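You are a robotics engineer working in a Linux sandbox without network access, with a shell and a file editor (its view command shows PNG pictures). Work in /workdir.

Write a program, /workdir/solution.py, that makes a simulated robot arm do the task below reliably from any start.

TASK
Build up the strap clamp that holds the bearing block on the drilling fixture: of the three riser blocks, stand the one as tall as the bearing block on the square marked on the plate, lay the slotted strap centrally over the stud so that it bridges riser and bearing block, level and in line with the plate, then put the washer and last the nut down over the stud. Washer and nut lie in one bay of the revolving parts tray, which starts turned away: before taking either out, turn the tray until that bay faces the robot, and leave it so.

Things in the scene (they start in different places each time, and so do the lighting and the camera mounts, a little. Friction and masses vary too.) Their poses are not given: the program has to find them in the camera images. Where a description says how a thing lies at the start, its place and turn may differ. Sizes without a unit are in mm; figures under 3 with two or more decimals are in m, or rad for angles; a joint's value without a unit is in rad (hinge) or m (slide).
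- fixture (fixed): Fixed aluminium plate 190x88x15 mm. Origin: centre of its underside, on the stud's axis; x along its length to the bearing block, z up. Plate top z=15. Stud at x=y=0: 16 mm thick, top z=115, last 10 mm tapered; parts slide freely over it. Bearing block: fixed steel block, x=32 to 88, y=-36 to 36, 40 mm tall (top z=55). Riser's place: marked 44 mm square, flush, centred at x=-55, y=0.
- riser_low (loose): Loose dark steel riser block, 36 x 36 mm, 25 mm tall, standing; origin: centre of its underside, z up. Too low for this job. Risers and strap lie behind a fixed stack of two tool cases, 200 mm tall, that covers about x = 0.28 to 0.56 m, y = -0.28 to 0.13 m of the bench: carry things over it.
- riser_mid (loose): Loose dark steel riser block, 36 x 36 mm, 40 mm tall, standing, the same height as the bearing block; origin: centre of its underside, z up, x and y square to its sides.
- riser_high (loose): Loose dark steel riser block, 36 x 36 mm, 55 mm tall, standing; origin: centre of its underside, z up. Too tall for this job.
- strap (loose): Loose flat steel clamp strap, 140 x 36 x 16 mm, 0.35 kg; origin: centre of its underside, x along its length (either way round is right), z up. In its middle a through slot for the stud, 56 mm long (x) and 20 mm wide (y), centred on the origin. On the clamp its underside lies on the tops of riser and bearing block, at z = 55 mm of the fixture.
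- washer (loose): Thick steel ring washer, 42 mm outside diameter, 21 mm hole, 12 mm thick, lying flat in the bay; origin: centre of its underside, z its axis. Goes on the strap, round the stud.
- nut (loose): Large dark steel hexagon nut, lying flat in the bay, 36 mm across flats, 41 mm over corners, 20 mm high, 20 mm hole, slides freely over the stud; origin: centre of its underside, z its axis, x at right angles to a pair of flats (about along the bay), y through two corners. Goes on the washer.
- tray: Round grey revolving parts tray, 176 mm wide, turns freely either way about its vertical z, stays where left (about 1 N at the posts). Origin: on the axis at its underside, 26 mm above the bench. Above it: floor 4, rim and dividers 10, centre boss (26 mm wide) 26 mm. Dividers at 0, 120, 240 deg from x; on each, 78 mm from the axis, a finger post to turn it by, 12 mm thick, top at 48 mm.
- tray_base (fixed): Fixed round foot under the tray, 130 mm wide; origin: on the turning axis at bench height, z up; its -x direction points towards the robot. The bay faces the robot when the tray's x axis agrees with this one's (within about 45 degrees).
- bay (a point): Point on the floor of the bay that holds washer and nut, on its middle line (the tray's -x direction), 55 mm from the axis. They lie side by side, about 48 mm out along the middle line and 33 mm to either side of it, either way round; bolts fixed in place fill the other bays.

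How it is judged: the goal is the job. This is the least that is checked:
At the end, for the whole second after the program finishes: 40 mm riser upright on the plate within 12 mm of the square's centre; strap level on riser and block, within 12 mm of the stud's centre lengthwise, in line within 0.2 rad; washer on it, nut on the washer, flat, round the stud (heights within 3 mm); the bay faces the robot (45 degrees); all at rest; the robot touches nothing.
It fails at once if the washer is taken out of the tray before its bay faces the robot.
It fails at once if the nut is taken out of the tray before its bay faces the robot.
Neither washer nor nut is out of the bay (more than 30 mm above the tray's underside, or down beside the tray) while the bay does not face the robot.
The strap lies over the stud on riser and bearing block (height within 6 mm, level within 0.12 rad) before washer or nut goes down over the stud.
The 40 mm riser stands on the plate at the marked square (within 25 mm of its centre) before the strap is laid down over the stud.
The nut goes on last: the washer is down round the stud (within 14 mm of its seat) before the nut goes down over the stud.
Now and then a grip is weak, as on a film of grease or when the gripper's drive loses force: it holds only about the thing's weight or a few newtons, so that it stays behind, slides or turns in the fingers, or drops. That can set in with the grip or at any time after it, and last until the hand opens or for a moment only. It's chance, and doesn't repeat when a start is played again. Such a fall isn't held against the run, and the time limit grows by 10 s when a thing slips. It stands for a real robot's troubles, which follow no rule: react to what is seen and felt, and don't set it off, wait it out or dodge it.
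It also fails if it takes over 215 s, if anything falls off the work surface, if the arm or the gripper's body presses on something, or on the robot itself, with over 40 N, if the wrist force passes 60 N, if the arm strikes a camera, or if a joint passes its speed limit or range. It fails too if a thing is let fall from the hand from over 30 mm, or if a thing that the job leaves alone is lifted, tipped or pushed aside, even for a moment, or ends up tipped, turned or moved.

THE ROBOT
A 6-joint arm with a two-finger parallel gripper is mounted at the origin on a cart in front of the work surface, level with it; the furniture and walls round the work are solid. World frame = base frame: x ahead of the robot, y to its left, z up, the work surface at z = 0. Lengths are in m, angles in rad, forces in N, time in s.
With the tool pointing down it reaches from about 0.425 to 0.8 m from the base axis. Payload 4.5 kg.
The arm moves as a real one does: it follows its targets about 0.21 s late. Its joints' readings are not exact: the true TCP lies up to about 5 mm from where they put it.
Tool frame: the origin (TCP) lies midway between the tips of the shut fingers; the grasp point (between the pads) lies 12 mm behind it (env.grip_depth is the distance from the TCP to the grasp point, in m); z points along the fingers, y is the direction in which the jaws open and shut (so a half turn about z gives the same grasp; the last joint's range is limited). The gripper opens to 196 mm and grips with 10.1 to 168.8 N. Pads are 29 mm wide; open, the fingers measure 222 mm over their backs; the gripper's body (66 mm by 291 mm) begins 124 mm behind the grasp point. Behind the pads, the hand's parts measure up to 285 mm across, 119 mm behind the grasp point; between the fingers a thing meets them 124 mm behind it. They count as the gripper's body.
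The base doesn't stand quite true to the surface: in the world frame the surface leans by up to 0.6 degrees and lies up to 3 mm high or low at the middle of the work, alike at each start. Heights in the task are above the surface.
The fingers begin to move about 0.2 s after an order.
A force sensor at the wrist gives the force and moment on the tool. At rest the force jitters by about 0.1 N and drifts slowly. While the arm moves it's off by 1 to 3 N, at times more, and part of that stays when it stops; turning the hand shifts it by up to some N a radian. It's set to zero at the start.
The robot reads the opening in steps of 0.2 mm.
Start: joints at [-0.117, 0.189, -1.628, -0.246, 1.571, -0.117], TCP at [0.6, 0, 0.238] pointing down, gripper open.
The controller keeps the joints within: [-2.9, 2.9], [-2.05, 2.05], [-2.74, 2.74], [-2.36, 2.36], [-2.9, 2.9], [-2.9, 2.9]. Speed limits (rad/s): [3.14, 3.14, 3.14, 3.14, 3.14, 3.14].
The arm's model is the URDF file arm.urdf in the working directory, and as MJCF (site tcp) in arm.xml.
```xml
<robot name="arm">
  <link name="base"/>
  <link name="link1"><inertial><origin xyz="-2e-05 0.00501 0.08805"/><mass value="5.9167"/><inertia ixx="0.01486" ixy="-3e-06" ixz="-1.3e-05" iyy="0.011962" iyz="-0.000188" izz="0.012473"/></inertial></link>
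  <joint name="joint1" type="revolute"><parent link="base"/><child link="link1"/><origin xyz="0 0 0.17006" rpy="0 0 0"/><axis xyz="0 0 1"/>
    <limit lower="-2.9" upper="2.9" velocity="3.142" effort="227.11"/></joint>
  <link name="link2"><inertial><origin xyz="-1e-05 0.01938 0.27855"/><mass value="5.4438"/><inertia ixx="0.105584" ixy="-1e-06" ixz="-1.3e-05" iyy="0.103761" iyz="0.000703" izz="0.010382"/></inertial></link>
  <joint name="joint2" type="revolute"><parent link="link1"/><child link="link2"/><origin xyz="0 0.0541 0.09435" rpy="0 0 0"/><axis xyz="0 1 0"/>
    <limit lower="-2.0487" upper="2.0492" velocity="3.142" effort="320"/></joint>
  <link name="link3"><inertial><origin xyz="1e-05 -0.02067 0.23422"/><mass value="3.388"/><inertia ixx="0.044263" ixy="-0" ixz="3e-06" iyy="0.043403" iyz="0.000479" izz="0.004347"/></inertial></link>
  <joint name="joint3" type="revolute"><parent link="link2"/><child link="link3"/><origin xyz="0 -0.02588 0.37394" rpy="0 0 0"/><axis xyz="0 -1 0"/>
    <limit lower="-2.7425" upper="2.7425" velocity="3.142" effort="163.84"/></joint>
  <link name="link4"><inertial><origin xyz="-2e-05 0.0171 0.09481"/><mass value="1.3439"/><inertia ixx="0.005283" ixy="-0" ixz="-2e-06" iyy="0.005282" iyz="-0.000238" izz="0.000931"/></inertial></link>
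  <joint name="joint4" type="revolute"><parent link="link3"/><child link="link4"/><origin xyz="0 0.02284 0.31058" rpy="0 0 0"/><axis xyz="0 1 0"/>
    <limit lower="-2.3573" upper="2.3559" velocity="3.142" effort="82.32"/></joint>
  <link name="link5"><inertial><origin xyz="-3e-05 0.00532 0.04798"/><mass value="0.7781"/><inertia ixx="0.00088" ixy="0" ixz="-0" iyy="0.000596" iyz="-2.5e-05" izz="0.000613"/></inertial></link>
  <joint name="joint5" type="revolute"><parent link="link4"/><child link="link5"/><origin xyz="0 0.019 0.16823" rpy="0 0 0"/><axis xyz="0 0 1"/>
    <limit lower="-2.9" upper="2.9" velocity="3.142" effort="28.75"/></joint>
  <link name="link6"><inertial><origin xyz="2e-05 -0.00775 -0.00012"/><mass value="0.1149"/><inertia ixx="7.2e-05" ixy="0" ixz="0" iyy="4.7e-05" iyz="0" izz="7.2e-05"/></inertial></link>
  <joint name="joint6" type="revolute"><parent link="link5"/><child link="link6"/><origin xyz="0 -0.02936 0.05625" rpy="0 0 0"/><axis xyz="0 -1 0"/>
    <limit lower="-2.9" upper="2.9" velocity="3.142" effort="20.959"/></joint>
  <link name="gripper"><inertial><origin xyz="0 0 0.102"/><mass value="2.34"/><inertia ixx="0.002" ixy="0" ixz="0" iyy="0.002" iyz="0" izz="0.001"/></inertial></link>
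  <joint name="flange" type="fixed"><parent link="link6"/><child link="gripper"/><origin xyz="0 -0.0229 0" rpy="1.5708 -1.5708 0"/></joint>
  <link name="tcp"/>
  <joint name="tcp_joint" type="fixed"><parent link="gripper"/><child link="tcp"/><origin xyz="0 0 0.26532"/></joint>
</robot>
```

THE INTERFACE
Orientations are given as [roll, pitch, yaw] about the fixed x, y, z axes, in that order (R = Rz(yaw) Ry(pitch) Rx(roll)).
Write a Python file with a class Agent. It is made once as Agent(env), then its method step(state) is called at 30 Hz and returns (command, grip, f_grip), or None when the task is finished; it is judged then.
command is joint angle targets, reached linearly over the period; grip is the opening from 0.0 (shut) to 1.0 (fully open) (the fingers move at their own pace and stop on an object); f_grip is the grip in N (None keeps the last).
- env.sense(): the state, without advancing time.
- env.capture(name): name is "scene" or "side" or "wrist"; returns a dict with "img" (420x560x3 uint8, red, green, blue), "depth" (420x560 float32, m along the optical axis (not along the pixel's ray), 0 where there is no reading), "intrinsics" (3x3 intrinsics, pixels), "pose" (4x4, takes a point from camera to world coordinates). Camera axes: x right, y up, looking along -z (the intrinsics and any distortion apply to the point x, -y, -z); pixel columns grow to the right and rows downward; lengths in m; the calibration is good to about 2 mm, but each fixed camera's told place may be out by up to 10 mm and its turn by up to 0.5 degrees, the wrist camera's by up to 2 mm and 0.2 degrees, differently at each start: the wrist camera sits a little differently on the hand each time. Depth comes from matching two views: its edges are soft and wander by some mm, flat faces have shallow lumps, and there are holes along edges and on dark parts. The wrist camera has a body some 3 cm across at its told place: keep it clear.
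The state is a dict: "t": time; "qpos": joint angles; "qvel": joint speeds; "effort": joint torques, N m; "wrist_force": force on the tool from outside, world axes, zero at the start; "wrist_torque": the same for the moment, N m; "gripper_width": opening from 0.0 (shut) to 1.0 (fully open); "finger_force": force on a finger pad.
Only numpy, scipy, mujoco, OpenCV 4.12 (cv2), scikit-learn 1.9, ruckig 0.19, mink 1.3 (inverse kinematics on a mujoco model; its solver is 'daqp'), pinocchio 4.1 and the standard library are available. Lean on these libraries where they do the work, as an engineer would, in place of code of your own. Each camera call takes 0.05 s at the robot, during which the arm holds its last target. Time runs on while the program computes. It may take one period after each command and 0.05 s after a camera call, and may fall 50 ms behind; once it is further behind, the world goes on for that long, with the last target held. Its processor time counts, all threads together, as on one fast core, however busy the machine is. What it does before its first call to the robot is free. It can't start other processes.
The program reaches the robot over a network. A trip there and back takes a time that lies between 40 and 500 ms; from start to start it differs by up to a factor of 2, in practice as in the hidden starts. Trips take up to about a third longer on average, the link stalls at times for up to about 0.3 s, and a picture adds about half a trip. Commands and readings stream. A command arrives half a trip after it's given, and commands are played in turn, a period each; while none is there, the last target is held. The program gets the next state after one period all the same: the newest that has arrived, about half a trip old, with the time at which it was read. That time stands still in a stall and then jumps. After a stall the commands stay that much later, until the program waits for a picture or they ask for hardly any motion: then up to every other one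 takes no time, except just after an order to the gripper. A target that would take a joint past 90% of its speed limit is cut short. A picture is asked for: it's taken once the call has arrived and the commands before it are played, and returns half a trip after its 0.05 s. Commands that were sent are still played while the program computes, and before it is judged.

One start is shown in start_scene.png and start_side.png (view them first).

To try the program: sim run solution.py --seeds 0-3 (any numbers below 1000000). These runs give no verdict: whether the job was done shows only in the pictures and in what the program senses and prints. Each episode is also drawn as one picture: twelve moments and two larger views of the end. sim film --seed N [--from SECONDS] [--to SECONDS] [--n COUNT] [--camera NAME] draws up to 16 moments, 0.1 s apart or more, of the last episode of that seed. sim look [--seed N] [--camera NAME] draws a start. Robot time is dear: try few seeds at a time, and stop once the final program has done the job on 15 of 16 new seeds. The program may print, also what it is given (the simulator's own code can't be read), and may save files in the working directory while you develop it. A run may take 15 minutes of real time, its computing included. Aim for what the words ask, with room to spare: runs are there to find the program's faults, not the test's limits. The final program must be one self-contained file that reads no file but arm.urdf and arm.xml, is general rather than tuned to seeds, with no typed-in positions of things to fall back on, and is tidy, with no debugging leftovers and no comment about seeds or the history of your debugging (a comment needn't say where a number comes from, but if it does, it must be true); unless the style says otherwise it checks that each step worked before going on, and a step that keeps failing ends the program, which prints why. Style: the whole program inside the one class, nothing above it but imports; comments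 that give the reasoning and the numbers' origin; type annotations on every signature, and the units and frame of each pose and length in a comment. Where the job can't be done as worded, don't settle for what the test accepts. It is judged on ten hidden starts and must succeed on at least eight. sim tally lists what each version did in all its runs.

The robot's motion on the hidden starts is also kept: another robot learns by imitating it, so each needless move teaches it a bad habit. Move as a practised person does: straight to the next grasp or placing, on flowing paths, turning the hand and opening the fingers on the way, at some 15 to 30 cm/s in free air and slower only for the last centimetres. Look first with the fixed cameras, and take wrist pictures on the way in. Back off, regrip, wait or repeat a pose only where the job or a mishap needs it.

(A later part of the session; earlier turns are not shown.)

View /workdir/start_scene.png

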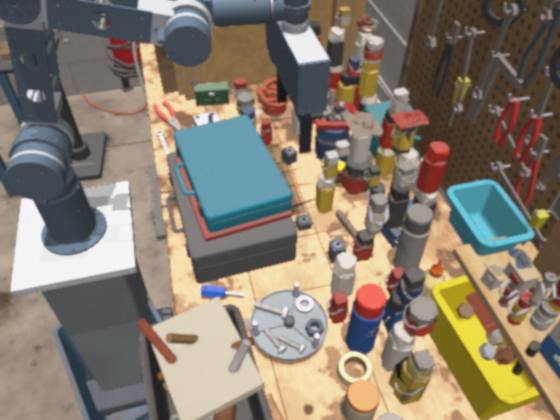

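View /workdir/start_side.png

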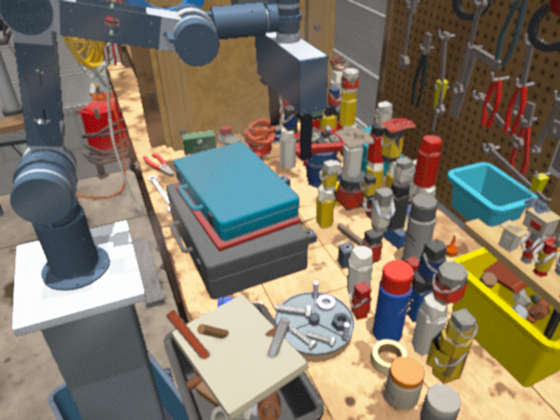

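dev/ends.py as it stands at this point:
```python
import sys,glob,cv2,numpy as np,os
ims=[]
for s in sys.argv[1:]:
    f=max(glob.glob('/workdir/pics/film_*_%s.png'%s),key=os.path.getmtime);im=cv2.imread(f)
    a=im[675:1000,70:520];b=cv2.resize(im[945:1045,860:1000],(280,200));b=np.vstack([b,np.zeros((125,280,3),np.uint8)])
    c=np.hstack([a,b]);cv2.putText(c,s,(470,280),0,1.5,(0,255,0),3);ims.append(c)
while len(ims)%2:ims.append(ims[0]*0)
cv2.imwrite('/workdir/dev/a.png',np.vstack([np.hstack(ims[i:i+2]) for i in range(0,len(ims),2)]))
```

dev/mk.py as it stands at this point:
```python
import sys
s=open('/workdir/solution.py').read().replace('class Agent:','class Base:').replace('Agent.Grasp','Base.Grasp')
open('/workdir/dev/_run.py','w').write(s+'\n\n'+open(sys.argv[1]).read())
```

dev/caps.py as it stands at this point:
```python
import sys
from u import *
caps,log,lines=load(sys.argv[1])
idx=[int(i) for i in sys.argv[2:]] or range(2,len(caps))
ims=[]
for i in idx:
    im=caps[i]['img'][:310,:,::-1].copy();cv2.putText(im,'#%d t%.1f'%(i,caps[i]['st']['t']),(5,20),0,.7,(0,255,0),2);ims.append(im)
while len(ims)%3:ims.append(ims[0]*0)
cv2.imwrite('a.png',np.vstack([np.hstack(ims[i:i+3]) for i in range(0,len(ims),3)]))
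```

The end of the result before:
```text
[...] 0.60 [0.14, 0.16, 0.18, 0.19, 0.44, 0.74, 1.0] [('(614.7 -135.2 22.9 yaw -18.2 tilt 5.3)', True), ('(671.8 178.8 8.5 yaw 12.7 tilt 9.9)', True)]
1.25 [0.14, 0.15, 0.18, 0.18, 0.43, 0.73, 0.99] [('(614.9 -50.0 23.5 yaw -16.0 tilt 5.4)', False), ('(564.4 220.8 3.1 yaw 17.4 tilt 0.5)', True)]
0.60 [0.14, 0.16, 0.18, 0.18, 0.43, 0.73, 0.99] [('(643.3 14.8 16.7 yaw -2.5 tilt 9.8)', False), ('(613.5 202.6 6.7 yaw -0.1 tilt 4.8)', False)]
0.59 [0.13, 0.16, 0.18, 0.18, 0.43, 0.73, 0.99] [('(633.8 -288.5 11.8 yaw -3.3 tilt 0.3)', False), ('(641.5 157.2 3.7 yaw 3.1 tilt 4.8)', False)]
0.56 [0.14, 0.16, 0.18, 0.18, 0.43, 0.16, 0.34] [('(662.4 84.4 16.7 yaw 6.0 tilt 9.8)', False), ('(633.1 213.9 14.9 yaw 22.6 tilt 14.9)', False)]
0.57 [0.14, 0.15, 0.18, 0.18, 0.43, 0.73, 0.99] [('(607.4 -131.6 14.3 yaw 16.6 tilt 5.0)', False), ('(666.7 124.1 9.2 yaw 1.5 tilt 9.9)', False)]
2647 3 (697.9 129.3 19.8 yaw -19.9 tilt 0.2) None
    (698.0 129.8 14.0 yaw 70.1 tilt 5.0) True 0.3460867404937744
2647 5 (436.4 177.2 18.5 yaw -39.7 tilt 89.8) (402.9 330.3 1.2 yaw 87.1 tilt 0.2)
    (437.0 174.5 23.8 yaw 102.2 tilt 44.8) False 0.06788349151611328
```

```bash
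cd /workdir; md5sum solution.py; sim run solution.py --seeds 100-107 | grep -v drawn; python dev/ends.py 100 101 102 103 104 105 106 107
```

View /workdir/dev/a.png

```text
57923cbc8f3ec7c4304a8d533e3f5666  solution.py
seed 100: ran (54.82 s, 2.1 s of it while the program computed)
  peaks (forces smoothed over 0.04 s; joint_speed as a share of its limit): {'wrist_N': 31.4, 'joint_speed': 0.36}
  printed:
      12.7 s  riser is in place
      22.1 s  strap is in place
      30.5 s  tray turned by -149 degrees
      40.8 s  washer is in place
      53.2 s  nut is in place
      53.2 s  the clamp is built
seed 101: ran (59.0 s, 2.7 s of it while the program computed)
  peaks (forces smoothed over 0.04 s; joint_speed as a share of its limit): {'wrist_N': 11.24, 'joint_speed': 0.45}
  printed:
       6.2 s  riser: it slipped from the fingers
      16.6 s  riser is in place
      26.1 s  strap is in place
      34.5 s  tray turned by 136 degrees
      45.0 s  washer is in place
      57.4 s  nut is in place
      57.4 s  the clamp is built
seed 102: ran (53.67 s, 2.21 s of it while the program computed)
  peaks (forces smoothed over 0.04 s; joint_speed as a share of its limit): {'wrist_N': 21.97, 'joint_speed': 0.47}
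  printed:
      11.0 s  riser is in place
      12.7 s  no grasp of the strap keeps well clear of the clutter: going in slowly
      21.6 s  strap is in place
      30.0 s  tray turned by 198 degrees
      40.1 s  washer is in place
      52.1 s  nut is in place
      52.1 s  the clamp is built
seed 103: ran (56.3 s, 2.04 s of it while the program computed)
  peaks (forces smoothed over 0.04 s; joint_speed as a share of its limit): {'wrist_N': 23.57, 'joint_speed': 0.53}
  printed:
      12.5 s  riser is in place
      23.5 s  strap is in place
      31.5 s  tray turned by -97 degrees
      42.5 s  washer is in place
      54.8 s  nut is in place
      54.8 s  the clamp is built
seed 104: ran (57.78 s, 2.18 s of it while the program computed)
  peaks (forces smoothed over 0.04 s; joint_speed as a share of its limit): {'wrist_N': 18.77, 'joint_speed': 0.55}
  printed:
      13.0 s  riser is in place
      15.6 s  no grasp of the strap keeps well clear of the clutter: going in slowly
      23.8 s  strap is in place
      32.4 s  tray turned by 168 degrees
      44.1 s  washer is in place
      56.2 s  nut is in place
      56.2 s  the clamp is built
seed 105: ran (67.24 s, 2.88 s of it while the program computed)
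  peaks (forces smoothed over 0.04 s; joint_speed as a share of its limit): {'wrist_N': 30.13, 'joint_speed': 0.49}
  printed:
       5.3 s  no grasp of the riser keeps well clear of the clutter: going in slowly
      16.2 s  riser is in place
      18.2 s  no grasp of the strap keeps well clear of the clutter: going in slowly
      21.8 s  strap: it slipped from the fingers
      23.0 s  no grasp of the strap keeps well clear of the clutter: going in slowly
      33.2 s  strap is in place
      42.0 s  tray turned by -146 degrees
      52.7 s  washer is in place
      65.6 s  nut is in place
      65.6 s  the clamp is built
seed 106: stopped at 25.80 s: the force at the wrist passed 60 N (25.8 s, 1.82 s of it while the program computed)
  peaks (forces smoothed over 0.04 s; joint_speed as a share of its limit): {'wrist_N': 73.12, 'joint_speed': 0.5}
  printed:
       8.5 s  riser: it sits awkwardly in the fingers
       8.5 s  riser cannot be seated as it is held: setting it down to regrip
      22.7 s  riser is in place
      24.9 s  no grasp of the strap keeps well clear of the clutter: going in slowly
seed 107: ran (58.83 s, 2.33 s of it while the program computed)
  peaks (forces smoothed over 0.04 s; joint_speed as a share of its limit): {'wrist_N': 21.08, 'joint_speed': 0.49}
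  printed:
       2.2 s  no grasp of the riser keeps well clear of the clutter: going in slowly
      13.7 s  riser is in place
      15.3 s  no grasp of the strap keeps well clear of the clutter: going in slowly
      25.8 s  strap is in place
      34.2 s  tray turned by -137 degrees
      44.8 s  washer is in place
      57.4 s  nut is in place
      57.4 s  the clamp is built
8 run
```

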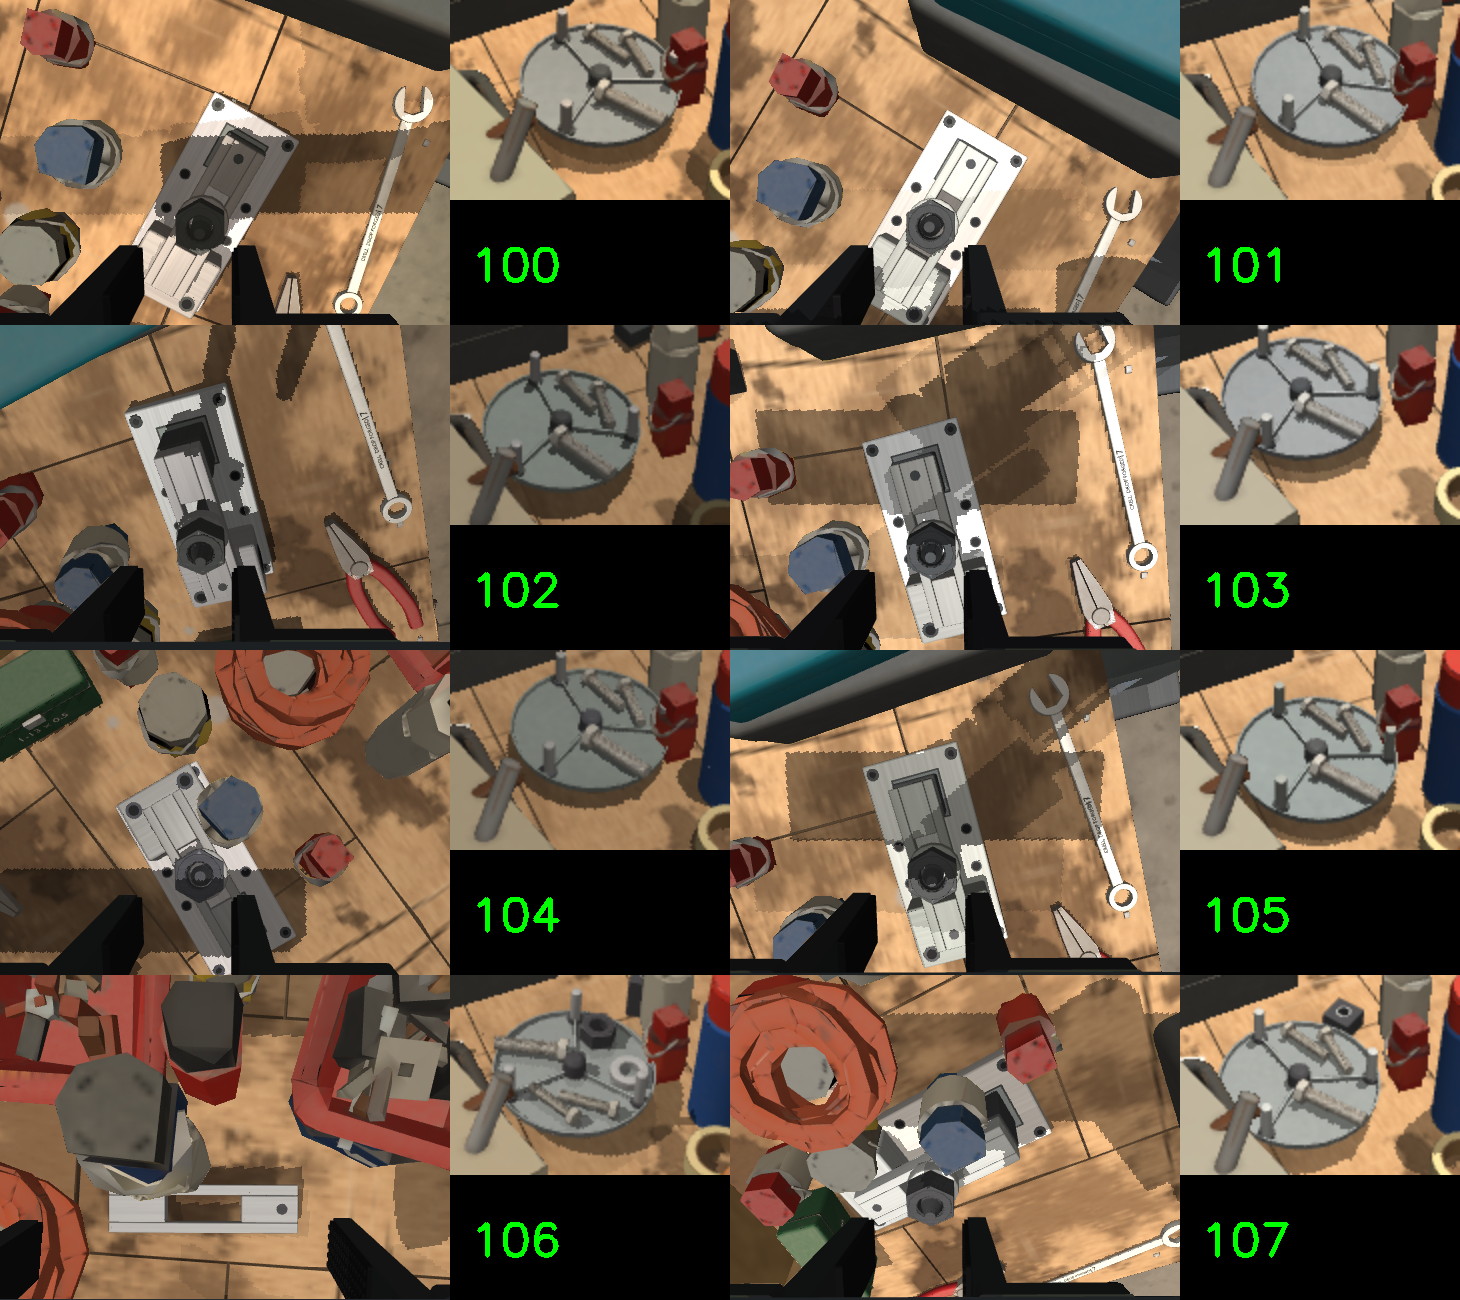

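```bash
cd /workdir; cat dev/log.py > dev/stop.py; cat >> dev/stop.py <<'E'
class Agent(Logged):
    def take(s,n,g):
        if n=='strap': raise s.GiveUp('test stop')
        yield from super().take(n,g)
E
python dev/mk.py dev/stop.py; sim run dev/_run.py --seeds 106 | grep -v drawn; f=$(ls -t data/*.txt | head -1); cat $f; t=${f: -8:4}; echo $t; cd dev; python caps.py $t
```

View /workdir/dev/a.png

```text
seed 106: ran (26.5 s, 1.86 s of it while the program computed)
  peaks (forces smoothed over 0.04 s; joint_speed as a share of its limit): {'wrist_N': 4.62, 'joint_speed': 0.5}
  printed:
    r_224762_3793
       8.6 s  riser: it sits awkwardly in the fingers
       8.6 s  riser cannot be seated as it is held: setting it down to regrip
      22.7 s  riser is in place
      24.9 s  giving up: test stop
    {'riser': '(-55.1 0.9 34.6 y91 t0.4)', 'strap': '(-45.9 -197.8 7.9 y-175 t0.5)'}
1 run
   0.0 #2 find riser (606.7 132.2 22.0 y72 t0.4) 0.91
   0.0 #2 find strap (668.0 232.6 9.4 y-88 t0.4) 0.70
   0.0 grasp (606.2 132.4 16.2 y-18 t5.3) open 48 True
   2.7   move 2.7s to (620.8 126.5 185.5 y-18 t5.3) ok=True Fmax [1.2 2.3 1.4] w 52.9 ff 0.0
   3.0 #3 find riser (606.3 131.7 21.3 y70 t0.4) 0.87
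   3.0 grasp (606.2 131.7 14.3 y25 t0.4) open 63 False
   5.1   move 2.1s to (606.2 131.7 14.3 y25 t0.4) ok=True Fmax [2.5 1.8 2.6] w 63.0 ff 0.0
   8.3   move 2.1s to (425.8 230.0 200.0 y91 t0.0) ok=True Fmax [3.  1.3 4.7] w 49.3 ff 18.0
   8.6 #4 find riser (427.3 228.7 207.5 y135 t0.3) 0.98
   8.6 hand (0.0 -0.0 -7.0 y-45 t0.0) -> (-0.2 -0.0 -7.0 y-45 t0.0)
   8.6 #4 find fixture (469.4 281.0 1.2 y89 t0.8) 
   8.6 ** riser: it sits awkwardly in the fingers
   8.6 ** riser cannot be seated as it is held: setting it down to regrip
  10.5   move 1.9s to (459.4 -66.8 300.0 y85 t0.0) ok=True Fmax [1.7 4.4 3.6] w 49.3 ff 18.0
  10.8 #5 find riser (458.9 -64.5 306.7 y129 t0.3) 0.98
  10.8 hand (-0.2 -0.0 -7.0 y-45 t0.0) -> (-0.4 -0.0 -7.0 y-45 t0.0)
  12.1   move 1.3s to (461.7 -36.5 212.4 y90 t0.0) ok=True Fmax [1.4 3.3 4.7] w 49.3 ff 18.0
  13.7   move 0.9s to (461.7 -36.5 322.4 y90 t0.0) ok=True Fmax [2.  1.3 2.8] w 61.2 ff 0.0
  13.7 grasp (461.7 -36.9 212.5 y45 t0.0) open 48 False
  14.7   move 1.0s to (461.7 -36.9 322.5 y45 t0.0) ok=True Fmax [1.8 2.4 2.5] w 47.9 ff 0.0
  15.1 #6 find riser (461.4 -36.3 217.6 y135 t0.6) 0.98
  15.1 grasp (461.4 -36.2 210.6 y45 t0.6) open 48 False
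  16.4   move 1.3s to (461.4 -36.2 210.6 y45 t0.6) ok=True Fmax [1.5 1.4 2.9] w 47.9 ff 0.0
  18.9   move 1.7s to (471.0 225.9 154.7 y89 t0.8) ok=True Fmax [1.8 2.8 4.3] w 36.0 ff 17.9
  19.4 #7 find riser (473.6 224.3 164.5 y179 t1.1) 0.98
  19.4 hand (0.0 0.0 -6.9 y-90 t0.0) -> (-0.1 0.0 -6.9 y-90 t0.0)
  19.4 fixture (469.0 281.4 1.7 y89 t0.2)
  20.7   move 1.4s to (468.4 226.5 30.3 y89 t0.2) ok=True Fmax [1.8 1.8 4.9] w 36.0 ff 17.9
  22.4   move 0.9s to (468.8 226.5 140.3 y89 t0.2) ok=True Fmax [2.1 1.9 2.8] w 47.9 ff 0.0
  22.7 fixture (469.1 281.3 1.7 y89 t0.2)
  22.7 #8 find riser (467.5 226.3 36.4 y180 t0.5) 0.98
  22.7 ** riser is in place
  22.7 grasp (668.5 232.6 6.9 y2 t9.8) open 152 True
  24.6   move 1.9s to (642.0 230.6 159.7 y2 t9.8) ok=True Fmax [2.5 2.1 1.9] w 152.1 ff 0.0
  24.9 #9 find strap (666.2 232.4 9.2 y-86 t0.4) 0.98
  24.9 grasp (666.6 232.5 6.7 y4 t9.8) open 152 True
  24.9 ** giving up: test stop
3793
```

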